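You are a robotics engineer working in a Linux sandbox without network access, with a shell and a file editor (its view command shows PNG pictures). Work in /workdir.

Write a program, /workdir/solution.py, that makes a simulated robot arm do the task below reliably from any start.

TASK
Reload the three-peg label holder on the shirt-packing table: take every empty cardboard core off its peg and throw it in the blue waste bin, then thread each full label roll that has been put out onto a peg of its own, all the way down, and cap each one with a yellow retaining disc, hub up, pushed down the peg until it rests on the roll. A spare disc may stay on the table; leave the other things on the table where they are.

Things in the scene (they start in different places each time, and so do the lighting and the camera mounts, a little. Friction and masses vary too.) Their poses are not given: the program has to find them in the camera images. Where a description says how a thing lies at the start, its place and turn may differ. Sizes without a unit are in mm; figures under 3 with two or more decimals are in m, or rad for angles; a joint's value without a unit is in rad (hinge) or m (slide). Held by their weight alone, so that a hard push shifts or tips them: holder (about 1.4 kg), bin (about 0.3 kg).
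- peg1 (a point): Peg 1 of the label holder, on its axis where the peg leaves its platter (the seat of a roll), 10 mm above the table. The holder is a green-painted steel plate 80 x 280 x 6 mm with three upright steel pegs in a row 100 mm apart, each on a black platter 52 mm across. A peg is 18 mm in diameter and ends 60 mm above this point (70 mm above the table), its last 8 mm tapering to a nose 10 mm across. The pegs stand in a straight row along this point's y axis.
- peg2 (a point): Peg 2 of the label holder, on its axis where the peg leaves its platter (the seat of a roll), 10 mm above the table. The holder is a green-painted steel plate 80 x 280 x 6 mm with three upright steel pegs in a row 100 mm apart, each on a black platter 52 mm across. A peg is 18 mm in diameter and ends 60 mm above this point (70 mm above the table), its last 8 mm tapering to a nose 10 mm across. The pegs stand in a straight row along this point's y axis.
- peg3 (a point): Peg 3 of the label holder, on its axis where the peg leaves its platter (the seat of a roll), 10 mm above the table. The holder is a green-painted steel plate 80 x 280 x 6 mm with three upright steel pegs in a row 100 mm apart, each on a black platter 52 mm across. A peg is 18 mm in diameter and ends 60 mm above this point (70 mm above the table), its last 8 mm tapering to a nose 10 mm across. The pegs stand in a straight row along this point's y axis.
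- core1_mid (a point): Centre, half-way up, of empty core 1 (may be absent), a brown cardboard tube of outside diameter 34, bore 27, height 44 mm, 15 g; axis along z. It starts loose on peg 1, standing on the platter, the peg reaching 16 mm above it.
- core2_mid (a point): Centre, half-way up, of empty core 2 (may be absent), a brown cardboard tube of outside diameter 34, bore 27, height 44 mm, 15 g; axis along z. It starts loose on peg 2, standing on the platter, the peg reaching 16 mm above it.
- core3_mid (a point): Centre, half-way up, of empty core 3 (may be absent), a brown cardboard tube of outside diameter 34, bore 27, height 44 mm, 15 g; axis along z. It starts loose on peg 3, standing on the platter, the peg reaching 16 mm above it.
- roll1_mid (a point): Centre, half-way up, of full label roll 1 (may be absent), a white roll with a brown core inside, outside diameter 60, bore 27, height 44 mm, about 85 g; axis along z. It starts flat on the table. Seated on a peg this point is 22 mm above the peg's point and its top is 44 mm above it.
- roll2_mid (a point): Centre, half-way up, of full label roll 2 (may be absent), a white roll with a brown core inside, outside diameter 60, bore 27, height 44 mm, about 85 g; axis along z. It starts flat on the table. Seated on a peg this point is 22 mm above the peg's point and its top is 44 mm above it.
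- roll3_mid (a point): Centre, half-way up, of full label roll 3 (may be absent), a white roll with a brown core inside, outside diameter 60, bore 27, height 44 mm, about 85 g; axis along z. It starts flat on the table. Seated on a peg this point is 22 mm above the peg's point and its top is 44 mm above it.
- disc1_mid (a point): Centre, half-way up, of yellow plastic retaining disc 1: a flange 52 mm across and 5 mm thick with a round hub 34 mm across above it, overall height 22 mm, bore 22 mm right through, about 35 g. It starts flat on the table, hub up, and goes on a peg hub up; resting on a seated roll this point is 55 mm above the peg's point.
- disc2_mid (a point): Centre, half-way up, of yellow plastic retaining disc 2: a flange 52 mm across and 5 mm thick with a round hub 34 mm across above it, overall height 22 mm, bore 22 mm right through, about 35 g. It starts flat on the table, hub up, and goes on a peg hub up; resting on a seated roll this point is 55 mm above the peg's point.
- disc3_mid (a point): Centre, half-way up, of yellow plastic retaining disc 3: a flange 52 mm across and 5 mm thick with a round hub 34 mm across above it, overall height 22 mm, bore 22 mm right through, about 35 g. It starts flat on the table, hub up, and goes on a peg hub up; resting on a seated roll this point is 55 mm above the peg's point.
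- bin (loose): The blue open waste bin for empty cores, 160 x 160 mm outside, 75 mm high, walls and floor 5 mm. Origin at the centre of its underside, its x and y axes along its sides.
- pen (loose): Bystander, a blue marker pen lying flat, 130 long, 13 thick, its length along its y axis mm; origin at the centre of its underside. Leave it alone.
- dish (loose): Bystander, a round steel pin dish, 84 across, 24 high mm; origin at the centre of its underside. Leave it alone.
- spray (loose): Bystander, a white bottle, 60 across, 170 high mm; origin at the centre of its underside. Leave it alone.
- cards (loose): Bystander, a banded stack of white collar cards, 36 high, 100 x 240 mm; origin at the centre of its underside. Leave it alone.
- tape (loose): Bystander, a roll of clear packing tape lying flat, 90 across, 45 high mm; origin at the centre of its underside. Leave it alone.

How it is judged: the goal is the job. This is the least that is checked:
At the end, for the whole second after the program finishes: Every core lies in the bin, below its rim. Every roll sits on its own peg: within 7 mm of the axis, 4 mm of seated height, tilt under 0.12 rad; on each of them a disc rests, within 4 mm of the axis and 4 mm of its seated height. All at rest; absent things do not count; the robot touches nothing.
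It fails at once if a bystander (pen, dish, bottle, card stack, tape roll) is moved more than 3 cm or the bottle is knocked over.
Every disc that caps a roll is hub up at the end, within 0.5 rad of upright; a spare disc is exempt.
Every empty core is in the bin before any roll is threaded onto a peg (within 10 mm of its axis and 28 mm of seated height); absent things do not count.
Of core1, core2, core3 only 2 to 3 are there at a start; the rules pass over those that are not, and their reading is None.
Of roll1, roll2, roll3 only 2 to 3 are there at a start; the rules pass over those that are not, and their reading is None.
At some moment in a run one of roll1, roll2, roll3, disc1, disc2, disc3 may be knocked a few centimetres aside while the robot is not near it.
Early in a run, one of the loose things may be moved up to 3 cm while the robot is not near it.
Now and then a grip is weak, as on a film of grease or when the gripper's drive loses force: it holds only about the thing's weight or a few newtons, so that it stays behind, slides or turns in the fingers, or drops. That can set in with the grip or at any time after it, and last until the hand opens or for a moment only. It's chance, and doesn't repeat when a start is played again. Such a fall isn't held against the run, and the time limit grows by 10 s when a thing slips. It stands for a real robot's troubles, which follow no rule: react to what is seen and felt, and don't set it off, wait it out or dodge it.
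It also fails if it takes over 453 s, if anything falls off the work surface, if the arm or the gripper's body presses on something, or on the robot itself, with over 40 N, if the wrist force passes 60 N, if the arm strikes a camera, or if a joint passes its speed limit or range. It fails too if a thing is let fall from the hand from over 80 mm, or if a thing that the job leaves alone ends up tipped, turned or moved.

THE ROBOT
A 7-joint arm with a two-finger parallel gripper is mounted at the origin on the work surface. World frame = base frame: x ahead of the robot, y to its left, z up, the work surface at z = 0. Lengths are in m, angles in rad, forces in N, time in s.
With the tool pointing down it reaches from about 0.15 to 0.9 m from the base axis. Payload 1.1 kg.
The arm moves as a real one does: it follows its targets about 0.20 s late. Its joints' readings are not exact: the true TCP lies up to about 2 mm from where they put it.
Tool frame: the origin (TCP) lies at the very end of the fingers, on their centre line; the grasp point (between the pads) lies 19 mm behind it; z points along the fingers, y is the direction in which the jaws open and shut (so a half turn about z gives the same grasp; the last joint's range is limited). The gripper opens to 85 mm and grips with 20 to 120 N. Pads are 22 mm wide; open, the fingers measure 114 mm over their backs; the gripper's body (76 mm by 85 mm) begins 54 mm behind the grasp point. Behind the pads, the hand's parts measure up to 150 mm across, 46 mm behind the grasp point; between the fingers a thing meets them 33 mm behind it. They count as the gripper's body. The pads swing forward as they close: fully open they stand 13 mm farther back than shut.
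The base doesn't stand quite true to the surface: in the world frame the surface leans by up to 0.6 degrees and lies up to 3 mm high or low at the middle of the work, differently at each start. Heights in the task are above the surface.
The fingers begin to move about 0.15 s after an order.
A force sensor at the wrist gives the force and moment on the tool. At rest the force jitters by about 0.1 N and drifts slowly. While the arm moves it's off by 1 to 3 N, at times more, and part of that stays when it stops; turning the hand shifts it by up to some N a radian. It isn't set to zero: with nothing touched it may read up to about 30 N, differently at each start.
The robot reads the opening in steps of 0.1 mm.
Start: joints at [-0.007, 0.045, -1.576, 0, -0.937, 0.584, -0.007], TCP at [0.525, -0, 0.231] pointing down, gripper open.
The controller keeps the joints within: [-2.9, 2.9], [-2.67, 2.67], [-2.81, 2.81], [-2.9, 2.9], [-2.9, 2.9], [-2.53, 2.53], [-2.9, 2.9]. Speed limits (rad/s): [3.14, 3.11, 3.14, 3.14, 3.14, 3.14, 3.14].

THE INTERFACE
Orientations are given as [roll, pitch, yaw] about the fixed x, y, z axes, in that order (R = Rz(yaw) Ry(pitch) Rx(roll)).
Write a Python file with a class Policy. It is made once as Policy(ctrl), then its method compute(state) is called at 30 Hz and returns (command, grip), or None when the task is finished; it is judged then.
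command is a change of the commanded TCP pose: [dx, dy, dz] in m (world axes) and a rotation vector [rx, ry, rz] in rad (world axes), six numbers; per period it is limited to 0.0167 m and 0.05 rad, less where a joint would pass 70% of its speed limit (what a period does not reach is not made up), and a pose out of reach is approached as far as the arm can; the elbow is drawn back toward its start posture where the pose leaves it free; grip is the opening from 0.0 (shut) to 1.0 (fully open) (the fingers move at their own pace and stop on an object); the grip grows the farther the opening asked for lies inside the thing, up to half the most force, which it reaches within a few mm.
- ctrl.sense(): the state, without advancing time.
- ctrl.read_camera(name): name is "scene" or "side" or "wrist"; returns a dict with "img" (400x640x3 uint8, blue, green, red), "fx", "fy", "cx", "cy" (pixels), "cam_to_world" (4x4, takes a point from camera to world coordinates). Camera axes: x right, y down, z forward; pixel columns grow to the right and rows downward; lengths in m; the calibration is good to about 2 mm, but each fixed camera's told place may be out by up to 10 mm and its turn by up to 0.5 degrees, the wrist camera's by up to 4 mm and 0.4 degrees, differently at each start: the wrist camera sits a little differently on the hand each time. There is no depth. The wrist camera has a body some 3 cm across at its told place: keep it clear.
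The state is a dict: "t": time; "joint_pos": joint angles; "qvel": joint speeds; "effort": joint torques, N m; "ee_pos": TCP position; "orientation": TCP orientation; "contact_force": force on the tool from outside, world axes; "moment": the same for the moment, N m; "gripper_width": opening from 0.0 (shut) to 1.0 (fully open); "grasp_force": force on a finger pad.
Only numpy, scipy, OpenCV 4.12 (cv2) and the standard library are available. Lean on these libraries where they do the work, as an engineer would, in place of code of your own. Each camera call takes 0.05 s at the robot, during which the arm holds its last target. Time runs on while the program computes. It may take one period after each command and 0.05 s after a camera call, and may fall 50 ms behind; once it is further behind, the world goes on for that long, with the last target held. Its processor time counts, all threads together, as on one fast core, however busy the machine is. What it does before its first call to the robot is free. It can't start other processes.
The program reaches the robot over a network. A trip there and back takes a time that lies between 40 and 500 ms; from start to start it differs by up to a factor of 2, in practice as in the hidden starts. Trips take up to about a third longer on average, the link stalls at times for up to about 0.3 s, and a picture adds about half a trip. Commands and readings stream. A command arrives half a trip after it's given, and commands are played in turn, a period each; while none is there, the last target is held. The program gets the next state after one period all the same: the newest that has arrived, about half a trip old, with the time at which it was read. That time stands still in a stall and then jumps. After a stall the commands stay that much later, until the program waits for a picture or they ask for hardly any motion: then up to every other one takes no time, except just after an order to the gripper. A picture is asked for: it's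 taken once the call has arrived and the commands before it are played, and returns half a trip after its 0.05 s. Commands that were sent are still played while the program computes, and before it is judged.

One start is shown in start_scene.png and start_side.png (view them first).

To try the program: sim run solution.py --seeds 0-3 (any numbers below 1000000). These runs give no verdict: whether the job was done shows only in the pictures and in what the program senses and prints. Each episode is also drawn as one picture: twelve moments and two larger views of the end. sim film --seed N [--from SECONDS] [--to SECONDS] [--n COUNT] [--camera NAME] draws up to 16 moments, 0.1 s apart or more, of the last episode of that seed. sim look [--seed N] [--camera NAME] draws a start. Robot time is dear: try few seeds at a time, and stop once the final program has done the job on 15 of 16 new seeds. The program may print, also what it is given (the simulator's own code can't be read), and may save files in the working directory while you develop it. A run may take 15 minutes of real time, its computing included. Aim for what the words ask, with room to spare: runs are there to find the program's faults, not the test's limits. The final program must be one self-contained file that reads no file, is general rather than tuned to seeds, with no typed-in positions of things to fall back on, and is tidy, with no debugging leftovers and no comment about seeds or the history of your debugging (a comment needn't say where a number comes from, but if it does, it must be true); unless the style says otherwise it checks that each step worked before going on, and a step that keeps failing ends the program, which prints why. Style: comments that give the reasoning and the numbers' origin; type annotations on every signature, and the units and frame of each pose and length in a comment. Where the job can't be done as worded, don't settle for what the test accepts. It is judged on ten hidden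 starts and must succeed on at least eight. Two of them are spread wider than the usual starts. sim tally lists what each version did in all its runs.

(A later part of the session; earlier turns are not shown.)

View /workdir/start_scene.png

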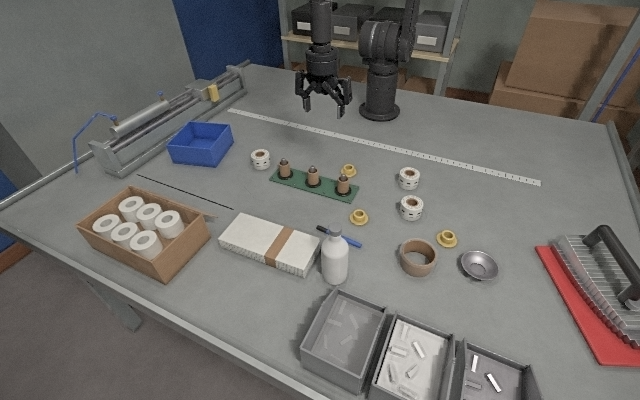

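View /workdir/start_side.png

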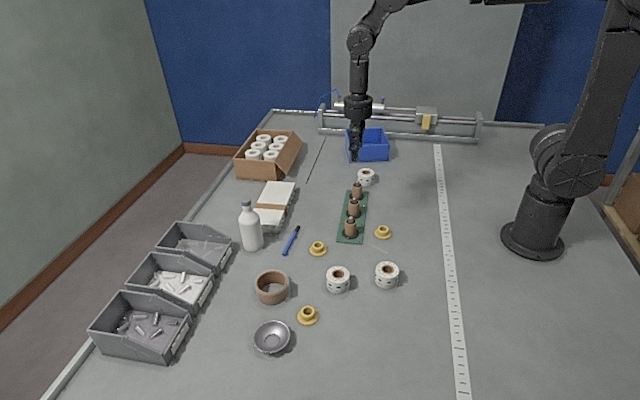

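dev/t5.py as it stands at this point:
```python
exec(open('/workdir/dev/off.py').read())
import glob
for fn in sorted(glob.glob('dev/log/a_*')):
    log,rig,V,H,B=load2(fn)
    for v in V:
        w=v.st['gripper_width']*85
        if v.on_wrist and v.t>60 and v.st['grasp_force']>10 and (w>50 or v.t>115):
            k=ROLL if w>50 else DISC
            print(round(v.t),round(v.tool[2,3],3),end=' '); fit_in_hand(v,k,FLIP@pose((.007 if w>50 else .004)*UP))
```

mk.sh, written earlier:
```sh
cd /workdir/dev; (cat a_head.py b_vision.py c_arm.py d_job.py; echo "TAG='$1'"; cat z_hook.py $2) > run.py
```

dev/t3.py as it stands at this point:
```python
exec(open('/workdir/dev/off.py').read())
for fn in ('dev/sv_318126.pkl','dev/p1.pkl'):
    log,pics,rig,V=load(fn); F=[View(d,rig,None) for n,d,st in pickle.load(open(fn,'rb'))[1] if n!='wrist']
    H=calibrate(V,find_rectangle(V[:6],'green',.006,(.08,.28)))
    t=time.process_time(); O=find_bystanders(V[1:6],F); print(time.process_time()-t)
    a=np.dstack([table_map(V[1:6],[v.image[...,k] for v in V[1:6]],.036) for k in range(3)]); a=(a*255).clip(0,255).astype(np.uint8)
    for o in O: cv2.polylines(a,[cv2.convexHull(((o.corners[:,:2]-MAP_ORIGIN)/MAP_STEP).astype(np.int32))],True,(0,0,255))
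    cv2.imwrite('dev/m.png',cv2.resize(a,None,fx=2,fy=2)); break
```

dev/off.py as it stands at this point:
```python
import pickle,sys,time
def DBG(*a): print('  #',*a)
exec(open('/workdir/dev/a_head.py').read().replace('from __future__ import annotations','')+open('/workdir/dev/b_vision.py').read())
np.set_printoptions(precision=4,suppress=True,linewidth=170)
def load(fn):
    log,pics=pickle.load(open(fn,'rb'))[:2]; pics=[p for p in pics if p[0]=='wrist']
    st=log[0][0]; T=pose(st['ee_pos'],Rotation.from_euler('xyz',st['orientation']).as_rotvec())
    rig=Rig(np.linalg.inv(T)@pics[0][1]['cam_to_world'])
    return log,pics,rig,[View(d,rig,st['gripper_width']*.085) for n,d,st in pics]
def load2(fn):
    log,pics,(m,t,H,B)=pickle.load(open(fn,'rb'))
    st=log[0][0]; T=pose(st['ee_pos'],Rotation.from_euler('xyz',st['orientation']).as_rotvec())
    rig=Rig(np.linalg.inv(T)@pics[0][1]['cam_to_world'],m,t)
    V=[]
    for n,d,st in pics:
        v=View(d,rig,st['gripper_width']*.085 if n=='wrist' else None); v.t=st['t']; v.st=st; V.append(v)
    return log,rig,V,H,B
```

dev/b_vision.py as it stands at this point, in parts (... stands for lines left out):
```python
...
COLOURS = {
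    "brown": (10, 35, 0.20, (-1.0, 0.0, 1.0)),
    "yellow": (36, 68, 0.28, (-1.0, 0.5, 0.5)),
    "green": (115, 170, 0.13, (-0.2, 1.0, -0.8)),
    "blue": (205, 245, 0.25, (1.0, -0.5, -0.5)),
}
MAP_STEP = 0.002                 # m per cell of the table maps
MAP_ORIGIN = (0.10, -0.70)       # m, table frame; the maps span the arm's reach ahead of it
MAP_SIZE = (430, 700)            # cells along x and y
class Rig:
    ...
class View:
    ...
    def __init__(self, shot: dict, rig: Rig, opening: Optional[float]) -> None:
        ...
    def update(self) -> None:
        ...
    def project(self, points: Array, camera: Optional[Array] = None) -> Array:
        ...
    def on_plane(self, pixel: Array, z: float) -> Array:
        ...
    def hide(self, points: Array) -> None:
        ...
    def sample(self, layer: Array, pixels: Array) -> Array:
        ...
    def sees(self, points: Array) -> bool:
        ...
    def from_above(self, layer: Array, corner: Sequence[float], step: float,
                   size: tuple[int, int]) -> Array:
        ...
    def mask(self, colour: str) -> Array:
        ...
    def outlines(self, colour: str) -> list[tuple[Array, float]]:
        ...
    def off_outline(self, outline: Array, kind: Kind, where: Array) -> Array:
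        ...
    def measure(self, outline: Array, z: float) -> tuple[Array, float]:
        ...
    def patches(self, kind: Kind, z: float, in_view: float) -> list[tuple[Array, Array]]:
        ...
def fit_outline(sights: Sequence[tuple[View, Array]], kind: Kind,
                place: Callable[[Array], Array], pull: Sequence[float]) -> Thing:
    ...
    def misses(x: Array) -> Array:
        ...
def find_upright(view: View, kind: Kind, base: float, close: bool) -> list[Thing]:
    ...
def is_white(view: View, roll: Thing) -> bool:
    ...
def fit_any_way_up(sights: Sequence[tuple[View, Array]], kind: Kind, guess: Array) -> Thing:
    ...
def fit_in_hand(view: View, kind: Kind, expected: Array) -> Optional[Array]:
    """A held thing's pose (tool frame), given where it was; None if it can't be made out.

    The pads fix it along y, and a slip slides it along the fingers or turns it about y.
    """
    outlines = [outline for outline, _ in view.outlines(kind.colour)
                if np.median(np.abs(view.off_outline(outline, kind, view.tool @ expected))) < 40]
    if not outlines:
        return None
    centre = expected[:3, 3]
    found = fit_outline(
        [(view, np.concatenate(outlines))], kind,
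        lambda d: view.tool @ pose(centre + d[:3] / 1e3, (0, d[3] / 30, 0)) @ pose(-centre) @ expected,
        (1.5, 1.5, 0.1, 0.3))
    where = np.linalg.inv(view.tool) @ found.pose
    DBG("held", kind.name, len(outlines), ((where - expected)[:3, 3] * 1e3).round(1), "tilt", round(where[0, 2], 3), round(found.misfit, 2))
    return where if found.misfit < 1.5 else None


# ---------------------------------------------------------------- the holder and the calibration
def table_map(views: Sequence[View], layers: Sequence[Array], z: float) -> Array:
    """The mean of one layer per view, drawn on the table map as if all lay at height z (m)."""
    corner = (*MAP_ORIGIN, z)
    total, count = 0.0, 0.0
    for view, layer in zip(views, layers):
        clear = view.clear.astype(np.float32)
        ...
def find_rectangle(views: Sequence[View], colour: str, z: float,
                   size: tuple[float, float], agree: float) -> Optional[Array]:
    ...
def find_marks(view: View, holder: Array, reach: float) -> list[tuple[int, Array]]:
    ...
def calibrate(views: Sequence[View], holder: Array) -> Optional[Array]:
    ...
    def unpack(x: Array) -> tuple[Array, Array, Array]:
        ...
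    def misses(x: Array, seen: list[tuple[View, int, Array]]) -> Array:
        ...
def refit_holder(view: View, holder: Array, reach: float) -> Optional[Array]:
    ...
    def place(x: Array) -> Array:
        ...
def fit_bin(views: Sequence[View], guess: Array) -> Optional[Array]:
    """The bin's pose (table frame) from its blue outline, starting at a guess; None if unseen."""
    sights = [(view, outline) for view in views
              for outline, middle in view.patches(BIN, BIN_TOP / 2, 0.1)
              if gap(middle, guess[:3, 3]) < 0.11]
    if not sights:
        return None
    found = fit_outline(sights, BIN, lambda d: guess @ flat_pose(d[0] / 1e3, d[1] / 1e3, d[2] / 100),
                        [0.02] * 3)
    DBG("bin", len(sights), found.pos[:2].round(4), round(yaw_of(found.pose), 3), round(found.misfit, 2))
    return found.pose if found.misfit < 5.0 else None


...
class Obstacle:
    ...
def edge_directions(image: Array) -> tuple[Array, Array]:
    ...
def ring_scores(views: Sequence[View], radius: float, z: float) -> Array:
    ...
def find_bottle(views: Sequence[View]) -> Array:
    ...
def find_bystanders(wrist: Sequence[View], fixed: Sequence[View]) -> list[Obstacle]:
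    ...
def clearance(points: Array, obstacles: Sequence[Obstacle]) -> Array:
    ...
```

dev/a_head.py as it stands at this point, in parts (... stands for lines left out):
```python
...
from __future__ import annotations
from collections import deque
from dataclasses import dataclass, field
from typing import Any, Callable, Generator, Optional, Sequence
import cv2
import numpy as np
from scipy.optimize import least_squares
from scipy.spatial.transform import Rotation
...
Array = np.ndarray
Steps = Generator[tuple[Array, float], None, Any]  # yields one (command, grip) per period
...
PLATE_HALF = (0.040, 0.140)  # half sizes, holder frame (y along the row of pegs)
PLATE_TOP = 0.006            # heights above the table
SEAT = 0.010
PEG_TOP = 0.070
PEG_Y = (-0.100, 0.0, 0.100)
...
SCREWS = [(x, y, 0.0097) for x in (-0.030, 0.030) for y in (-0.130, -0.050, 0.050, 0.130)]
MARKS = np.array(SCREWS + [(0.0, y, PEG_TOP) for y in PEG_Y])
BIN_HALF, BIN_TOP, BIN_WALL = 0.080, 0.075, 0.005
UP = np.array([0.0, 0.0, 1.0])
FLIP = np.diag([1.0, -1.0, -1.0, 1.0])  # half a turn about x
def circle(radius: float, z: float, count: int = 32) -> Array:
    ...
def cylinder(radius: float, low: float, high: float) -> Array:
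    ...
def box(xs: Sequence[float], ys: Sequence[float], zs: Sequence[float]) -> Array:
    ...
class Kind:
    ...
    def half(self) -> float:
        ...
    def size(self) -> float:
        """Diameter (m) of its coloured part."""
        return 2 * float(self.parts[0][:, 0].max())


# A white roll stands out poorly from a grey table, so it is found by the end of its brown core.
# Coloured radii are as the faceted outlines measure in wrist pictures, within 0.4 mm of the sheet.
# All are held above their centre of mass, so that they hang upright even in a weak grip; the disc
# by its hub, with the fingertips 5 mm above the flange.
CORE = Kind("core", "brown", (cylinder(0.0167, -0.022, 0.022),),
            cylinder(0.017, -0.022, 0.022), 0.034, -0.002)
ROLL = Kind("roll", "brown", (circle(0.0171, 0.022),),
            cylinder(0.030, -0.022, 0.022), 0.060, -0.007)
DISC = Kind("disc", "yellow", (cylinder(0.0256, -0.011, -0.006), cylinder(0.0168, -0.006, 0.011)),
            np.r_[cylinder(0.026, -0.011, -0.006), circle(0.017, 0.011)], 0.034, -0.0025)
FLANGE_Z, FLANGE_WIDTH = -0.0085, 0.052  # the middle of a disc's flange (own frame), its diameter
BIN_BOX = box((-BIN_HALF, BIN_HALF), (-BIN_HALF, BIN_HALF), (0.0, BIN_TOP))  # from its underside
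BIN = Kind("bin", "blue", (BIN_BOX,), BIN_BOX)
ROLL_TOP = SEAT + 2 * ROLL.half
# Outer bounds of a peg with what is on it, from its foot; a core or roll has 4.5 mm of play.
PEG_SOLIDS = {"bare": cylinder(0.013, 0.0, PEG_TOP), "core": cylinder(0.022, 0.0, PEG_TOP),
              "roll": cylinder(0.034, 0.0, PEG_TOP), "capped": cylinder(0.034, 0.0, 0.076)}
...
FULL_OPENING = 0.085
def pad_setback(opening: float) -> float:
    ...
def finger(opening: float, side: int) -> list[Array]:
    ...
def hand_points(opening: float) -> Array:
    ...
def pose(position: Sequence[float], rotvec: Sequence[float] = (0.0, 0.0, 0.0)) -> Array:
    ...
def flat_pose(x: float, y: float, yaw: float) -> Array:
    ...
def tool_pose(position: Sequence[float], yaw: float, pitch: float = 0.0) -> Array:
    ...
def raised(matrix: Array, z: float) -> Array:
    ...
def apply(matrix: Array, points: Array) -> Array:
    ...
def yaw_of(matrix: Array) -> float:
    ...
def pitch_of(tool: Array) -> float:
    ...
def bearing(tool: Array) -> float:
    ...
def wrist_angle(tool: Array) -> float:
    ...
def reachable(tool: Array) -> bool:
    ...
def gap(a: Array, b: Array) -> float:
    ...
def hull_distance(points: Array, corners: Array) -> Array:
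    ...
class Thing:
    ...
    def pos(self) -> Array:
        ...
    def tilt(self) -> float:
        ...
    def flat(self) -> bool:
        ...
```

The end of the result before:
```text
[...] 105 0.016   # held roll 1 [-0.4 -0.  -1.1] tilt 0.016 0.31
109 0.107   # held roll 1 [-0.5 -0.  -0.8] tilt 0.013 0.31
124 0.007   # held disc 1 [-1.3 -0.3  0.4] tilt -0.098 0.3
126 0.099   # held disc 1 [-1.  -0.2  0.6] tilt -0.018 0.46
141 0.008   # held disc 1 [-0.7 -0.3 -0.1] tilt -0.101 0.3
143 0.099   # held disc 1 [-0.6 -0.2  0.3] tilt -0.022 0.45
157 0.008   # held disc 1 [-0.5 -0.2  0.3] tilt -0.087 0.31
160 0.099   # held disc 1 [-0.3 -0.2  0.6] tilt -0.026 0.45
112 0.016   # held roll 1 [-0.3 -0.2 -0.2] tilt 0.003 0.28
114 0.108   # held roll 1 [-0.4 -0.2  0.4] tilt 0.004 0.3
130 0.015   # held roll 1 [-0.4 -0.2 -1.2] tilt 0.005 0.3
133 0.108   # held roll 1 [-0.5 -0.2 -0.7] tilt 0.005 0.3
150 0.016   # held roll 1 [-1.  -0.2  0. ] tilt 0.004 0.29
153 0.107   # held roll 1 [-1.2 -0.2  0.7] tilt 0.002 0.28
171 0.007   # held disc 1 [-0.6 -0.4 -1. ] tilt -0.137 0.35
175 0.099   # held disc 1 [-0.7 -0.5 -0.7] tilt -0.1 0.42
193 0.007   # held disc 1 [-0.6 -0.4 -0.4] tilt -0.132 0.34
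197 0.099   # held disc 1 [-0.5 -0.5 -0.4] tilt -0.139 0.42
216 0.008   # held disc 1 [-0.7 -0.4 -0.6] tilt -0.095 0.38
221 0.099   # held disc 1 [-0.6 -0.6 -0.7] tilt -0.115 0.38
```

```bash
cd /workdir; cat > dev/t6.py <<'E'
exec(open('/workdir/dev/off.py').read())
ims=[]
for fn,ts in (('dev/log/a_25805.pkl',(124,126,143)),('dev/log/a_55145.pkl',(171,197,221))):
    log,rig,V,H,B=load2(fn)
    for v in V:
        if round(v.t) in ts:
            a=cv2.resize((v.image*255).clip(0,255).astype(np.uint8)[205:365,200:360],None,fx=4,fy=4,interpolation=cv2.INTER_CUBIC)
            f=lambda p:tuple(((p-(200,205)+.5)*4-.5).round().astype(int).tolist())
            for o,s in v.outlines('yellow'):
                for p in o: cv2.circle(a,f(p),2,(255,0,255),-1)
            e=v.tool@FLIP@pose((.004)*UP)
            for part in DISC.parts:
                for p in v.project(apply(e,part)): cv2.circle(a,f(p),2,(255,0,0),-1)
            ims.append(a)
cv2.imwrite('dev/m.png',np.vstack([np.hstack(ims[:3]),np.hstack(ims[3:])]))
E
python3 dev/t6.py
```

View /workdir/dev/m.png

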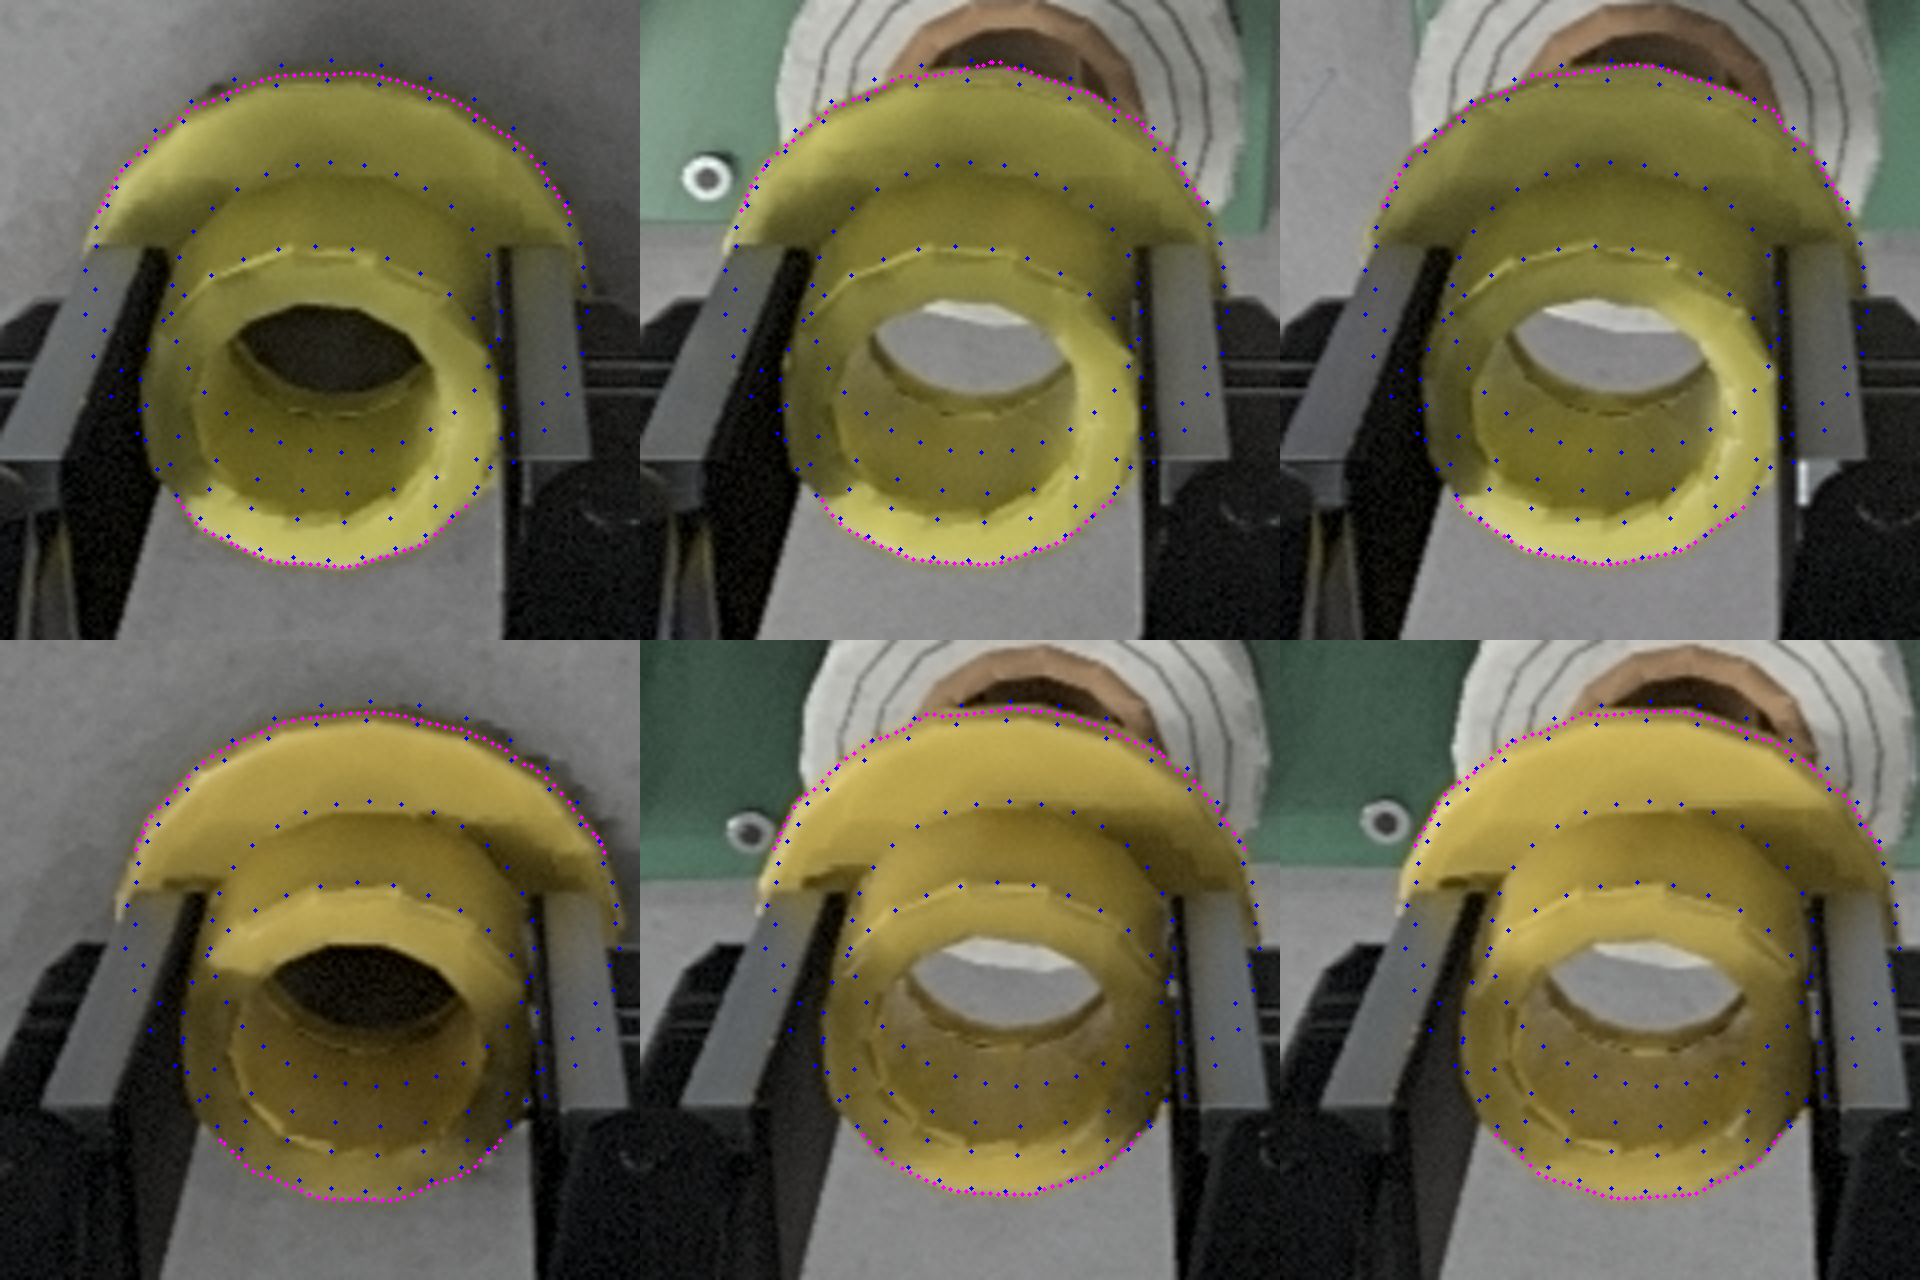

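```bash
cd /workdir; python3 - <<'E'
s=open('dev/b_vision.py').read()
a=s.index('    found = fit_outline(\n        [(view, np.concatenate(outlines))]'); b=s.index('# ---------------------------------------------------------------- the holder and')
s=s[:a]+'''    # An outline hardly tells a slight turn from a shift, so a turn is believed only if needed.
    for turn, allowed in ((0.0, 0.9), (1 / 30, 1.5)):
        found = fit_outline(
            [(view, np.concatenate(outlines))], kind,
            lambda d: view.tool @ pose(centre + d[:3] / 1e3, (0, turn * d[3], 0)) @ pose(-centre) @ expected,
            (1.0, 1.0, 0.1, 0.1))
        where = np.linalg.inv(view.tool) @ found.pose
        DBG("held", kind.name, len(outlines), ((where - expected)[:3, 3] * 1e3).round(1), "tilt", round(where[0, 2], 3), round(found.misfit, 2))
        if found.misfit < allowed:
            return where
    return None


'''+s[b:]
open('dev/b_vision.py','w').write(s)
s=open('dev/a_head.py').read()
s=s.replace("cylinder(0.0256, -0.011, -0.006), cylinder(0.0168","cylinder(0.0256, -0.010, -0.006), cylinder(0.0170")
open('dev/a_head.py','w').write(s)
E
python3 dev/t5.py; sh dev/mk.sh b; time sim run dev/run.py --seeds 3,8,11 > dev/b.txt; cat dev/b.txt
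```

```text
70 0.015   # held roll 1 [ 0.7  0.  -2.1] tilt -0.0 0.37
73 0.108   # held roll 1 [ 0.4  0.1 -1.5] tilt -0.0 0.32
88 0.015   # held roll 1 [ 1.1  0.1 -2.6] tilt -0.0 0.38
90 0.108   # held roll 1 [ 1.2  0.1 -2.7] tilt -0.0 0.36
105 0.016   # held roll 1 [ 0.4  0.1 -1.7] tilt 0.0 0.35
109 0.107   # held roll 1 [ 0.2  0.  -1.3] tilt -0.0 0.34
124 0.007   # held disc 1 [-0.8 -0.3  0.4] tilt 0.0 0.37
126 0.099   # held disc 1 [-0.4 -0.2  0.2] tilt 0.0 0.45
141 0.008   # held disc 1 [-0.2 -0.2 -0.2] tilt 0.0 0.38
143 0.099   # held disc 1 [-0.1 -0.1 -0. ] tilt -0.0 0.44
157 0.008   # held disc 1 [ 0.  -0.2  0.2] tilt -0.0 0.35
160 0.099   # held disc 1 [ 0.2 -0.1  0.3] tilt -0.0 0.44
112 0.016   # held roll 1 [-0.2 -0.1 -0.3] tilt 0.0 0.28
114 0.108   # held roll 1 [-0.3 -0.2  0.3] tilt -0.0 0.3
130 0.015   # held roll 1 [-0.1 -0.2 -1.4] tilt 0.0 0.31
133 0.108   # held roll 1 [-0.3 -0.2 -0.9] tilt -0.0 0.3
150 0.016   # held roll 1 [-0.8 -0.2 -0.1] tilt 0.0 0.3
153 0.107   # held roll 1 [-1.1 -0.2  0.6] tilt 0.0 0.29
171 0.007   # held disc 1 [-0.3 -0.4 -0.8] tilt 0.0 0.54
175 0.099   # held disc 1 [-0.1 -0.5 -0.8] tilt 0.0 0.5
193 0.007   # held disc 1 [-0.2 -0.5 -0.1] tilt 0.0 0.5
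197 0.099   # held disc 1 [-0.2 -0.5 -0.1] tilt 0.0 0.57
216 0.008   # held disc 1 [-0.2 -0.4 -0.7] tilt 0.0 0.44
221 0.099   # held disc 1 [-0.2 -0.5 -0.5] tilt 0.0 0.47
seed 3: ran (229.63 s, 4.85 s of it while the program computed)
  peaks (forces smoothed over 0.04 s; joint_speed as a share of its limit): {'wrist_N': 34.32, 'joint_speed': 0.44}
  printed:
             # calib 40 39 [-1.05  0.74 -0.82  1.17  1.8   5.71 -1.57 -1.14 -3.28  0.69 -0.26  0.91] 0.34
             # peg 0 brown 0.35
             # peg 1 brown 0.34
             # peg 2 brown 0.3
             # bin 1 [ 0.3536 -0.4076] 1.306 0.96
             # bottle [0.75 0.23 0.  ] 2.4780846 1.3051213 [0.6  0.15 0.  ]
      21.8 s  pegs: core, core, core; on the table: roll, roll, disc, disc, roll, disc
             # [('roll', [543.0, 301.0, 22.0], 0.09), ('roll', [521.0, -171.0, 22.0], 0.12), ('disc', [464.0, 29.0, 11.0], 0.13), ('disc', [475.0, 190.0, 11.0], 0.18), ('roll', [391.0, 248.0, 22.0], 0.19), ('disc', [490.0, 399.0, 11.0], 0.29)]
             # yaw 0.04 room 17.1
             # refit 7 [-0.1  -0.31  0.09] 0.34
             # peg 0 brown 0.35
             # yaw 0.04 room 17.1
             # trim [ 0.69 -0.2   0.5 ]
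             # grip 32.4 0.7
      29.3 s  setback: the grip is weak
             # yaw 0.04 room 17.1
             # refit 7 [-0.01  0.01 -0.01] 0.31
             # peg 0 brown 0.45
             # yaw 0.04 room 17.1
             # trim [-0.33  0.12  0.23]
             # grip 32.4 4.2
      35.7 s  setback: the grip is weak
             # yaw 0.04 room 17.1
             # refit 7 [-0.02 -0.   -0.02] 0.32
             # peg 0 brown 0.52
             # yaw 0.04 room 17.1
             # trim [-0.07 -0.12 -0.01]
             # grip 31.0 59.0
             # bin 1 [ 0.3475 -0.4053] -0.272 1.69
             # bin 1 [ 0.3498 -0.4055] -0.273 2.25
             # bin fill 1377 0
      51.5 s  1 of 3 cores in the bin
             # yaw 0.04 room 17.1
             # refit 5 [-0.68  0.07 -0.67] 0.34
             # peg 1 brown 0.37
             # yaw 0.04 room 17.1
             # trim [ 0.74  0.13 -0.06]
             # grip 31.8 57.9
             # bin 1 [ 0.3491 -0.4057] -0.273 1.54
             # bin 1 [ 0.3495 -0.4056] -0.277 2.33
             # bin fill 2196 1377
      68.4 s  2 of 3 cores in the bin
             # yaw 0.04 room 19.5
             # refit 6 [ 0.   -0.23 -0.11] 0.29
             # peg 2 brown 0.37
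             # yaw 0.04 room 19.4
             # trim [-0.72  0.24  0.03]
             # grip 31.8 57.9
             # bin 1 [ 0.3489 -0.4056] -0.272 1.55
             # bin 1 [ 0.3497 -0.4057] -0.276 2.26
             # bin fill 3690 2196
      85.6 s  3 of 3 cores in the bin
             # refit 9 [ 0.05 -0.16  0.16] 0.25
             # peg 0 brown 0.0
             # peg 1 brown 0.0
             # peg 2 brown 0.0
             # bin 1 [ 0.3535 -0.4075] 1.304 0.88
             # bottle [0.755 0.235 0.   ] 2.3742635 1.2360362 [0.61 0.14 0.  ]
     105.1 s  pegs: bare, bare, bare; on the table: roll, roll, roll, disc, disc, disc
             # [('roll', [543.0, 301.0, 22.0], 0.09), ('roll', [521.0, -171.0, 22.0], 0.13), ('roll', [391.0, 249.0, 22.0], 0.14), ('disc', [441.0, 96.0, 11.0], 0.15), ('disc', [475.0, 190.0, 11.0], 0.17), ('disc', [491.0, 397.0, 11.0], 0.4)]
             # yaw 0.03 room 32.0
             # yaw 0.03 room 100.0
             # yaw 0.03 room 39.2
             # yaw 0.03 room 100.0
             # pick roll 1.8 0.18 dz -4.7
             # yaw 0.03 room 100.0
             # yaw 0.03 room 32.0
             # yaw 0.03 room 100.0
             # yaw 0.03 room 39.2
             # yaw 0.03 room 100.0
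             # trim [ 0.12 -0.2   0.03]
             # grip 58.5 57.5
             # yaw 0.03 room 16.0
             # held roll 1 [ 0.  -0.1 -2.2] tilt -0.0 0.31
             # refit 4 [-0.05  0.06 -0.21] 0.34
             # trim [-0.08  0.   -0.02]
             # press 0.5 [ 0.3 -0.1 -0.1]
             # press -1.0 [-1.4  1.   6.2]
             # refit 6 [-0.02 -0.1   0.2 ] 0.35
             # peg 0 roll [ 0.6  0.1 32. ] high -1.7 0.23
     125.8 s  roll on peg 1
             # yaw 0.03 room 32.0
             # yaw 0.03 room 39.2
             # yaw 0.03 room 32.0
             # pick roll 3.0 0.18 dz -4.2
             # yaw 0.03 room 31.6
             # yaw 0.03 room 31.6
             # yaw 0.03 room 39.2
             # yaw 0.03 room 31.6
             # trim [ 0.49  0.19 -0.1 ]
             # grip 57.1 59.0
             # yaw 0.03 room 16.0
             # held roll 1 [ 0.9 -0.1 -3.3] tilt -0.0 0.3
             # refit 4 [ 0.03 -0.28  0.28] 0.3
             # trim [-0.48 -0.2   0.08]
             # press 0.5 [-0.  -0.2  0.2]
             # press -1.0 [-2.  -0.8  6.8]
             # refit 5 [-0.08  0.05 -0.3 ] 0.27
             # peg 2 roll [ 0.6  0.1 32. ] high -2.3 0.25
     145.7 s  roll on peg 3
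             # yaw 0.03 room 39.2
             # yaw 0.03 room 39.2
             # pick roll 1.9 0.16 dz -4.1
             # yaw 0.03 room 38.7
             # yaw 0.03 room 38.7
             # yaw 0.03 room 38.7
             # trim [-0.02 -0.03  0.05]
             # grip 58.0 57.4
             # yaw -0.77 room 17.8
             # held roll 1 [ 0.5 -0.  -2.6] tilt -0.0 0.32
             # refit 3 [-0.27 -0.11  0.04] 0.18
             # trim [-0.02  0.02 -0.  ]
             # press 0.5 [-0.2 -0.3  1.8]
             # press -1.0 [-2.6 -0.9 11.5]
             # refit 4 [0.08 0.25 0.01] 0.5
             # peg 1 roll [ 0.4 -0.3 32. ] high -1.5 0.2
     165.6 s  roll on peg 2
             # yaw 0.03 room 24.0
             # yaw 0.03 room 28.1
             # yaw 0.03 room 100.0
             # yaw 0.03 room 28.1
             # pick disc 0.5 0.28 dz -1.4
             # yaw 0.03 room 27.4
             # yaw 0.03 room 25.8
             # yaw 0.03 room 27.4
             # yaw 0.03 room 100.0
             # yaw 0.03 room 27.4
             # trim [-0.09 -0.05 -0.04]
             # grip 31.4 57.1
             # yaw 0.03 room 26.3
             # held disc 1 [-1.1 -0.3  1.6] tilt 0.0 0.34
             # refit 3 [ 0.04 -0.24  0.02] 0.21
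             # trim [ 0.18 -0.05  0.04]
             # press 0.5 [0.1 0.4 0.2]
             # press -1.0 [-1.2  0.6  4.3]
             # refit 4 [-0.04  0.03 -0.08] 0.15
             # peg 2 disc [ 1.  -0.2 65. ] high -1.0 0.39
     183.7 s  disc on peg 3
             # yaw 0.03 room 100.0
             # yaw 0.03 room 100.0
             # yaw 0.03 room 100.0
             # pick disc 1.8 0.31 dz -1.9
             # yaw 0.03 room 100.0
             # yaw 0.03 room 100.0
             # yaw 0.03 room 100.0
             # yaw 0.03 room 100.0
             # trim [-1.54 -0.42 -0.04]
             # grip 30.9 57.1
             # yaw 0.03 room 21.4
             # held disc 1 [-3.1 -0.4  2.1] tilt -0.0 0.34
             # refit 3 [ 0.02 -0.    0.12] 0.16
             # trim [1.49 0.34 0.  ]
             # press 0.5 [-0.2 -0.   0.2]
             # press -1.0 [-0.5  0.1  0.5]
             # press -2.5 [-1.6 -0.1  3.7]
             # press -4.0 [-4.5 -0.1 13.3]
             # refit 5 [ 0.01  0.08 -0.01] 0.12
             # peg 1 disc [ 1.2 -0.1 65. ] high -1.6 0.36
     203.7 s  disc on peg 2
             # yaw 0.03 room 100.0
             # yaw 0.03 room 100.0
             # pick disc 5.8 0.27 dz -1.6
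             # yaw 0.03 room 100.0
             # yaw 0.03 room 100.0
             # yaw 0.03 room 100.0
             # trim [ 0.15  0.52 -0.14]
             # grip 31.8 57.4
             # yaw 0.03 room 21.4
             # held disc 1 [-1.  -0.4  1.6] tilt -0.0 0.43
             # refit 3 [ 0.04  0.16 -0.1 ] 0.31
             # trim [-0.17 -0.36  0.12]
             # press 0.5 [-1.3 -0.8  0.8]
             # press -1.0 [-0.7 -0.6  0.6]
             # press -2.5 [ 0.3 -0.4  0.3]
             # press -4.0 [-0.9 -0.3  5.6]
             # refit 5 [ 0.33 -0.06  0.35] 0.27
             # peg 0 disc [ 1.3 -0.3 65. ] high -2.8 0.35
     225.5 s  disc on peg 1
             # refit 7 [0.13 0.01 0.13] 0.28
             # peg 0 disc [ 1.2 -0.6 65. ] high -4.3 0.19
             # peg 1 disc [ 1.3 -0.1 65. ] high -1.9 0.22
             # peg 2 disc [ 1.1  0.4 65. ] high -2.8 0.34
     228.0 s  done; pegs: capped, capped, capped; 3 cores in the bin
    /workdir/dev/log/b_94981.pkl wall 444 in pictures 60 48 trip 0.44230769230769224
seed 8: ran (201.27 s, 4.71 s of it while the program computed)
  peaks (forces smoothed over 0.04 s; joint_speed as a share of its limit): {'wrist_N': 36.16, 'joint_speed': 0.4}
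  printed:
             # calib 52 51 [ 1.04 -0.81 -0.95 -0.02 -3.6   0.5  -1.18  3.97 -7.18 -0.23 -1.19 -1.13] 0.31
             # peg 0 brown 0.42
             # peg 1 brown 0.43
             # peg 2 brown 0.37
             # bin 1 [ 0.566 -0.397] -0.152 1.34
             # bottle [0.77 0.19 0.  ] 2.7284446 1.4353751 [ 0.555 -0.055  0.   ]
      21.1 s  pegs: core, core, core; on the table: roll, roll, disc, roll, disc, disc
             # [('roll', [520.0, 360.0, 22.0], 0.11), ('roll', [443.0, 192.0, 22.0], 0.12), ('disc', [444.0, 85.0, 11.0], 0.12), ('roll', [405.0, -110.0, 22.0], 0.13), ('disc', [549.0, 270.0, 11.0], 0.19), ('disc', [399.0, 444.0, 11.0], 0.2)]
             # yaw -0.01 room 17.1
             # refit 8 [-0.13 -0.22 -0.13] 0.36
             # peg 0 brown 0.42
             # yaw -0.01 room 17.1
             # trim [ 0.57 -0.1   0.53]
             # grip 31.2 57.9
             # bin 1 [ 0.5607 -0.4   ] -0.153 0.93
             # bin 1 [ 0.5625 -0.4002] -0.156 0.92
             # bin fill 666 0
      36.1 s  1 of 3 cores in the bin
             # yaw -0.01 room 17.1
             # refit 7 [ 0.05 -0.07  0.06] 0.28
             # peg 1 brown 0.43
             # yaw -0.01 room 17.1
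             # trim [-0.26  0.04  0.15]
             # grip 31.1 58.1
             # bin 1 [ 0.5618 -0.4001] -0.156 0.81
             # bin 1 [ 0.5623 -0.4002] -0.155 0.96
             # bin fill 1845 666
      50.3 s  2 of 3 cores in the bin
             # yaw -0.01 room 24.1
             # refit 8 [-0.07 -0.14 -0.05] 0.4
             # peg 2 brown 0.42
             # yaw -0.01 room 24.1
             # trim [0.18 0.11 0.04]
             # grip 31.9 57.7
             # bin 1 [ 0.5618 -0.4001] -0.154 0.81
             # bin 1 [ 0.5623 -0.4002] -0.154 0.97
             # bin fill 3123 1845
      65.0 s  3 of 3 cores in the bin
             # refit 10 [0.83 0.3  0.18] 0.33
             # peg 0 brown 0.0
             # peg 1 brown 0.0
             # peg 2 brown 0.0
             # bin 1 [ 0.5661 -0.3965] -0.152 1.49
             # bottle [0.77 0.19 0.  ] 2.6240282 1.413388 [ 0.5  -0.04  0.  ]
      83.2 s  pegs: bare, bare, bare; on the table: roll, roll, disc, disc, roll, disc
             # [('roll', [444.0, 190.0, 22.0], 0.12), ('roll', [405.0, -110.0, 22.0], 0.14), ('disc', [444.0, 85.0, 11.0], 0.15), ('disc', [549.0, 270.0, 11.0], 0.19), ('roll', [522.0, 360.0, 22.0], 0.2), ('disc', [405.0, 518.0, 11.0], 0.2)]
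             # yaw -0.01 room 28.1
             # yaw -0.01 room 100.0
             # yaw -0.01 room 16.1
             # yaw -0.01 room 100.0
             # pick roll 1.1 0.18 dz -0.6
             # yaw -0.01 room 100.0
             # yaw -0.01 room 25.3
             # yaw -0.01 room 100.0
             # yaw -0.01 room 16.1
             # yaw -0.01 room 100.0
             # trim [-0.02 -0.07  0.  ]
             # grip 57.8 21.4
             # yaw -0.01 room 16.1
             # held roll 1 [ 0.8  0.  -3.2] tilt 0.0 0.38
             # refit 5 [-0.16  0.07  0.05] 0.17
             # trim [-0.15 -0.03 -0.01]
             # press 0.5 [-0.6  0.1  1.6]
             # press -1.0 [-0.5  0.3  3.2]
             # press -2.5 [-0.2 -1.2  3. ]
             # press -4.0 [ 0.1 -1.4  3. ]
             # refit 6 [ 0.04  0.06 -0.01] 0.19
             # peg 1 roll [ 0.2  0.1 32. ] high -2.0 0.18
     103.5 s  roll on peg 2
             # yaw -0.01 room 25.3
             # yaw -0.01 room 16.1
             # yaw -0.01 room 25.3
             # pick roll 1.1 0.19 dz -1.0
             # yaw -0.01 room 28.7
             # yaw -0.01 room 28.7
             # yaw -0.01 room 15.2
             # yaw -0.01 room 28.7
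             # trim [-0.31  0.33 -0.23]
             # grip 58.4 57.1
             # yaw -0.81 room 17.7
             # held roll 1 [ 1.4  0.1 -1.4] tilt 0.0 0.35
             # refit 5 [-0.24 -0.41 -0.02] 0.37
             # trim [ 0.38 -0.28  0.22]
             # press 0.5 [-0.8  0.5  6.4]
             # refit 4 [-0.02 -0.06 -0.03] 0.36
             # peg 2 roll [ 0.2  0.7 32. ] high -1.0 0.18
     120.9 s  roll on peg 3
             # yaw -0.01 room 15.2
             # yaw -0.01 room 15.2
             # pick roll 1.9 0.2 dz -2.8
             # yaw -0.01 room 17.4
             # yaw -0.01 room 17.4
             # yaw -0.01 room 17.4
             # trim [1.46 0.89 0.02]
             # grip 58.0 57.7
             # yaw -0.81 room 17.7
             # held roll 1 [ 2.2  0.1 -1.7] tilt 0.0 0.39
             # refit 3 [0.13 0.53 0.03] 0.17
             # trim [-1.46 -0.92 -0.05]
             # press 0.5 [-2.1  2.6 10.8]
             # refit 3 [ 0.13  0.02 -0.07] 0.18
             # peg 0 roll [-0.1  0.8 32. ] high -0.5 0.16
     140.1 s  roll on peg 1
             # yaw -0.01 room 100.0
             # yaw -0.01 room 46.7
             # yaw -0.01 room 100.0
             # yaw -0.01 room 100.0
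             # pick disc 1.1 0.23 dz 0.4
             # yaw -0.01 room 100.0
             # yaw -0.01 room 100.0
             # yaw -0.01 room 46.7
             # yaw -0.01 room 100.0
             # yaw -0.01 room 100.0
             # trim [-0.72 -0.16 -0.01]
             # grip 31.8 56.9
             # yaw -0.01 room 27.3
             # held disc 1 [-1.8 -0.1  1.9] tilt -0.0 0.37
             # refit 5 [ 0.03 -0.12  0.16] 0.37
             # trim [0.71 0.16 0.08]
             # press 0.5 [ 0.1 -0.5  0.2]
             # press -1.0 [ 0.1 -0.1  0.2]
             # press -2.5 [-0.7 -0.2  5.1]
             # refit 6 [ 0.05 -0.08 -0.1 ] 0.31
             # peg 2 disc [ 1.2 -0.  65. ] high -1.6 0.36
     157.7 s  disc on peg 3
             # yaw -0.01 room 46.7
             # yaw -0.01 room 100.0
             # yaw -0.01 room 46.7
             # pick disc 0.8 0.26 dz -1.4
             # yaw -0.01 room 46.1
             # yaw -0.01 room 46.1
             # yaw -0.01 room 100.0
             # yaw -0.01 room 46.1
             # trim [ 0.1  -0.11 -0.04]
             # grip 30.9 57.6
             # yaw -0.01 room 21.5
             # held disc 1 [-0.9 -0.1  1.8] tilt -0.0 0.4
             # refit 6 [-0.08  0.01 -0.05] 0.36
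             # trim [-0.06  0.12 -0.03]
             # press 0.5 [ 0.3  0.2 -0.5]
             # press -1.0 [-0.1  0.3  0.1]
             # press -2.5 [-1.4  1.3  7.9]
             # refit 8 [-0.01  0.04  0.02] 0.32
             # peg 1 disc [ 1.1 -0.5 65. ] high -1.1 0.36
     175.7 s  disc on peg 2
             # yaw -0.01 room 100.0
             # yaw -0.01 room 100.0
             # pick disc 1.3 0.26 dz -2.2
             # yaw -0.01 room 100.0
             # yaw -0.01 room 100.0
             # yaw -0.01 room 100.0
             # trim [0.72 0.82 0.06]
             # grip 31.0 57.7
             # yaw -0.01 room 21.5
             # held disc 1 [ 0.2 -0.3  1.4] tilt -0.0 0.4
             # refit 3 [0.1  0.24 0.05] 0.15
             # trim [-0.72 -0.81 -0.03]
             # press 0.5 [-0.1 -0.1 -0.2]
             # press -1.0 [ 0.  -0.4 -0.1]
             # press -2.5 [-1.2  0.4  6.5]
             # refit 6 [-0.02  0.03 -0.09] 0.26
             # peg 0 disc [ 1.4 -0.3 65. ] high -1.5 0.36
     197.2 s  disc on peg 1
             # refit 9 [ 0.14 -0.15  0.07] 0.26
             # peg 0 disc [ 1.5 -0.8 65. ] high -1.7 0.16
             # peg 1 disc [ 1.1 -0.6 65. ] high -1.0 0.21
             # peg 2 disc [ 1.2  0.2 65. ] high -2.9 0.39
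     199.6 s  done; pegs: capped, capped, capped; 3 cores in the bin
    /workdir/dev/log/b_01470.pkl wall 382 in pictures 48 46 trip 0.3973846153846326
seed 11: ran (197.21 s, 3.89 s of it while the program computed)
  peaks (forces smoothed over 0.04 s; joint_speed as a share of its limit): {'wrist_N': 38.37, 'joint_speed': 0.44}
  printed:
             # calib 53 52 [ -1.12  -1.97  -4.3    0.04  -6.24   2.79  -3.24  -2.9  -17.26  -0.15
       0.12  -3.28] 0.28
             # peg 0 brown 0.44
             # peg 1 brown 0.49
             # peg 2 brown 0.41
             # bin 2 [ 0.3849 -0.3973] 1.281 0.6
             # bottle [0.75 0.22 0.  ] 2.1749458 1.3381968 [0.565 0.07  0.   ]
      21.3 s  pegs: core, core, core; on the table: roll, roll, disc, roll, disc, disc
             # [('roll', [430.0, -27.0, 22.0], 0.07), ('roll', [489.0, 411.0, 22.0], 0.09), ('disc', [589.0, 282.0, 11.0], 0.11), ('roll', [535.0, -240.0, 22.0], 0.11), ('disc', [470.0, 59.0, 11.0], 0.12), ('disc', [473.0, 267.0, 11.0], 0.2)]
             # yaw -0.23 room 17.1
             # refit 8 [-0.11 -0.15 -0.1 ] 0.34
             # peg 0 brown 0.44
             # yaw -0.24 room 17.1
             # trim [ 0.66 -0.13  0.57]
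             # grip 31.1 57.9
             # bin 1 [ 0.3822 -0.3957] -0.296 1.19
             # bin 1 [ 0.3831 -0.396 ] -0.295 1.09
             # bin fill 639 0
      36.1 s  1 of 3 cores in the bin
             # yaw -0.24 room 17.1
             # refit 8 [ 0.05 -0.22 -0.  ] 0.39
             # peg 1 brown 0.45
             # yaw -0.24 room 17.1
             # trim [-0.26  0.27  0.14]
             # grip 31.4 57.8
             # bin 1 [ 0.3832 -0.3959] -0.298 1.03
             # bin 1 [ 0.3832 -0.3961] -0.294 1.04
             # bin fill 1692 639
      51.3 s  2 of 3 cores in the bin
             # yaw -0.24 room 22.3
             # refit 8 [-0.07 -0.09 -0.02] 0.39
             # peg 2 brown 0.44
             # yaw -0.24 room 22.4
             # trim [ 0.06 -0.16 -0.04]
             # grip 31.8 57.8
             # bin 1 [ 0.3832 -0.396 ] -0.297 1.03
             # bin 1 [ 0.3831 -0.3961] -0.294 1.07
             # bin fill 2898 1692
      66.9 s  3 of 3 cores in the bin
             # refit 11 [ 0.13 -0.89 -0.51] 0.27
             # peg 0 brown 0.0
             # peg 1 brown 0.0
             # peg 2 brown 0.0
             # bin 1 [ 0.3846 -0.3964] 1.278 0.31
             # bottle [0.75 0.22 0.  ] 1.9801779 1.3630636 [0.55 0.03 0.  ]
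      85.5 s  pegs: bare, bare, bare; on the table: roll, roll, disc, roll, disc, disc
             # [('roll', [430.0, -27.0, 22.0], 0.07), ('roll', [535.0, -240.0, 22.0], 0.09), ('disc', [640.0, 296.0, 11.0], 0.12), ('roll', [489.0, 408.0, 22.0], 0.13), ('disc', [470.0, 59.0, 11.0], 0.14), ('disc', [473.0, 266.0, 11.0], 0.23)]
             # yaw -0.23 room 15.6
             # yaw -0.23 room 36.5
             # yaw -0.23 room 22.5
             # yaw -0.23 room 15.6
             # pick roll 1.6 0.17 dz -0.2
             # yaw -0.23 room 17.7
             # yaw -0.23 room 17.7
             # yaw -0.23 room 36.5
             # yaw -0.23 room 22.5
             # yaw -0.23 room 17.7
             # trim [-0.02 -0.02  0.04]
             # grip 58.4 56.4
             # yaw -0.23 room 16.0
             # held roll 1 [ 0.3 -0.2 -1.5] tilt 0.0 0.34
             # refit 5 [-0.05  0.14  0.03] 0.23
             # trim [-0.02 -0.03  0.04]
             # press 0.5 [-0.8  0.1  3.7]
             # press -1.0 [-4.5  0.8 19.1]
             # refit 6 [-0.04  0.06 -0.01] 0.27
             # peg 0 roll [ 0.4 -0.1 32. ] high -1.0 0.19
     104.5 s  roll on peg 1
             # yaw -0.23 room 32.1
             # yaw -0.23 room 22.5
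             # yaw -0.23 room 32.1
             # pick roll 1.6 0.15 dz -0.4
             # yaw -0.23 room 33.3
             # yaw -0.23 room 33.3
             # yaw -0.23 room 22.5
             # yaw -0.23 room 33.3
             # trim [ 0.5  -0.12 -0.07]
             # grip 57.2 57.8
             # yaw -1.03 room 17.8
             # held roll 1 [ 1.1 -0.1 -1.6] tilt -0.0 0.37
             # refit 4 [-0.06 -0.42 -0.  ] 0.48
             # trim [-0.71  0.19 -0.11]
             # press 0.5 [-1.1  1.4  7.7]
             # refit 5 [-0.01  0.08 -0.  ] 0.42
             # peg 1 roll [ 0.4  0.9 32. ] high -0.5 0.17
     121.6 s  roll on peg 2
             # yaw -0.23 room 22.5
             # yaw -0.23 room 22.5
             # pick roll 1.2 0.18 dz 0.6
             # yaw -0.23 room 23.7
             # yaw -0.23 room 23.7
             # yaw -0.23 room 23.7
             # trim [0.57 0.23 0.16]
             # grip 57.3 57.8
             # yaw -1.03 room 17.8
             # held roll 1 [ 1.  -0.  -1.3] tilt -0.0 0.37
             # refit 5 [-0.04 -0.25 -0.08] 0.33
             # trim [-0.38 -0.21 -0.03]
             # press 0.5 [-1.7  1.6  7.2]
             # refit 6 [ 0.08 -0.1  -0.17] 0.52
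             # peg 2 roll [-0.2  1.6 32. ] high -0.5 0.17
     139.6 s  roll on peg 3
             # yaw 0.06 room 15.7
             # yaw -0.24 room 31.2
             # yaw -0.54 room 13.8
             # yaw -0.24 room 31.2
             # pick disc 1.4 0.19 dz 1.0
             # yaw -0.24 room 30.9
             # yaw 0.06 room 15.7
             # yaw -0.24 room 30.9
             # yaw -0.44 room 14.2
             # yaw -0.24 room 30.9
             # trim [-0.19  0.06 -0.02]
             # grip 31.1 57.0
             # yaw -0.24 room 27.3
             # held disc 1 [-1.4 -0.2  2.4] tilt -0.0 0.44
             # refit 8 [0.1  0.46 0.29] 0.42
             # trim [ 0.22 -0.09  0.04]
             # press 0.5 [ 0.2 -0.1 -0.5]
             # press -1.0 [ 0.2 -0.2 -0.4]
             # press -2.5 [-0.4 -0.1  5.9]
             # refit 8 [-0.02  0.02 -0.08] 0.28
             # peg 1 disc [ 1.2 -0.4 65. ] high -1.3 0.33
     156.3 s  disc on peg 2
             # yaw 0.06 room 15.9
             # yaw -0.44 room 14.2
             # yaw 0.06 room 15.9
             # pick disc 1.1 0.19 dz -2.5
             # yaw 0.06 room 15.7
             # yaw 0.06 room 15.7
             # yaw -0.44 room 14.2
             # yaw 0.06 room 15.7
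             # trim [1.   0.39 0.01]
             # grip 30.9 57.9
             # yaw -0.24 room 21.3
             # held disc 1 [-0.4 -0.2  1.5] tilt -0.0 0.37
             # refit 4 [0.01 0.03 0.06] 0.19
             # trim [-1.05 -0.41 -0.03]
             # press 0.5 [-0.2  0.8  0.1]
             # press -1.0 [ 0.   0.5 -0.3]
             # press -2.5 [-0.1  0.3 -0.4]
             # press -4.0 [-1.9 -0.2  7.3]
             # refit 5 [ 0.06 -0.01 -0.07] 0.26
             # peg 2 disc [ 1.9 -0.3 65. ] high -2.4 0.31
     174.6 s  disc on peg 3
             # yaw -0.44 room 14.2
             # yaw -0.44 room 14.2
             # pick disc 4.7 0.23 dz 1.5
             # yaw -0.54 room 14.0
             # yaw -0.54 room 14.0
             # yaw -0.54 room 14.0
             # trim [-0.05  0.04 -0.02]
             # grip 31.1 57.2
             # yaw -0.24 room 21.3
             # held disc 1 [-1.1 -0.2  2.5] tilt 0.0 0.37
             # refit 4 [-0.15  0.41  0.07] 0.43
             # trim [ 0.07 -0.05  0.02]
             # press 0.5 [ 0.2 -0.2  0.2]
             # press -1.0 [0.3 0.1 0.3]
             # press -2.5 [-1.7  0.6  8.3]
             # refit 6 [ 0.03 -0.14 -0.05] 0.38
             # peg 0 disc [ 1.3 -0.1 65. ] high -0.7 0.36
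     193.1 s  disc on peg 1
             # refit 9 [ 0.21 -0.12 -0.01] 0.26
             # peg 0 disc [ 1.2 -0.6 65. ] high -0.8 0.2
             # peg 1 disc [ 1.2 -0.5 65. ] high -0.8 0.18
             # peg 2 disc [ 1.8 -0.1 65. ] high -4.2 0.37
     195.5 s  done; pegs: capped, capped, capped; 3 cores in the bin
    /workdir/dev/log/b_36657.pkl wall 365 in pictures 50 46 trip 0.37176923076922846
seed 3 drawn, picture: /workdir/pics/film_9_3.png
seed 8 drawn, picture: /workdir/pics/film_9_8.png
seed 11 drawn, picture: /workdir/pics/film_9_11.png
3 run

real	7m32.200s
user	0m0.033s
sys	0m0.004s
```

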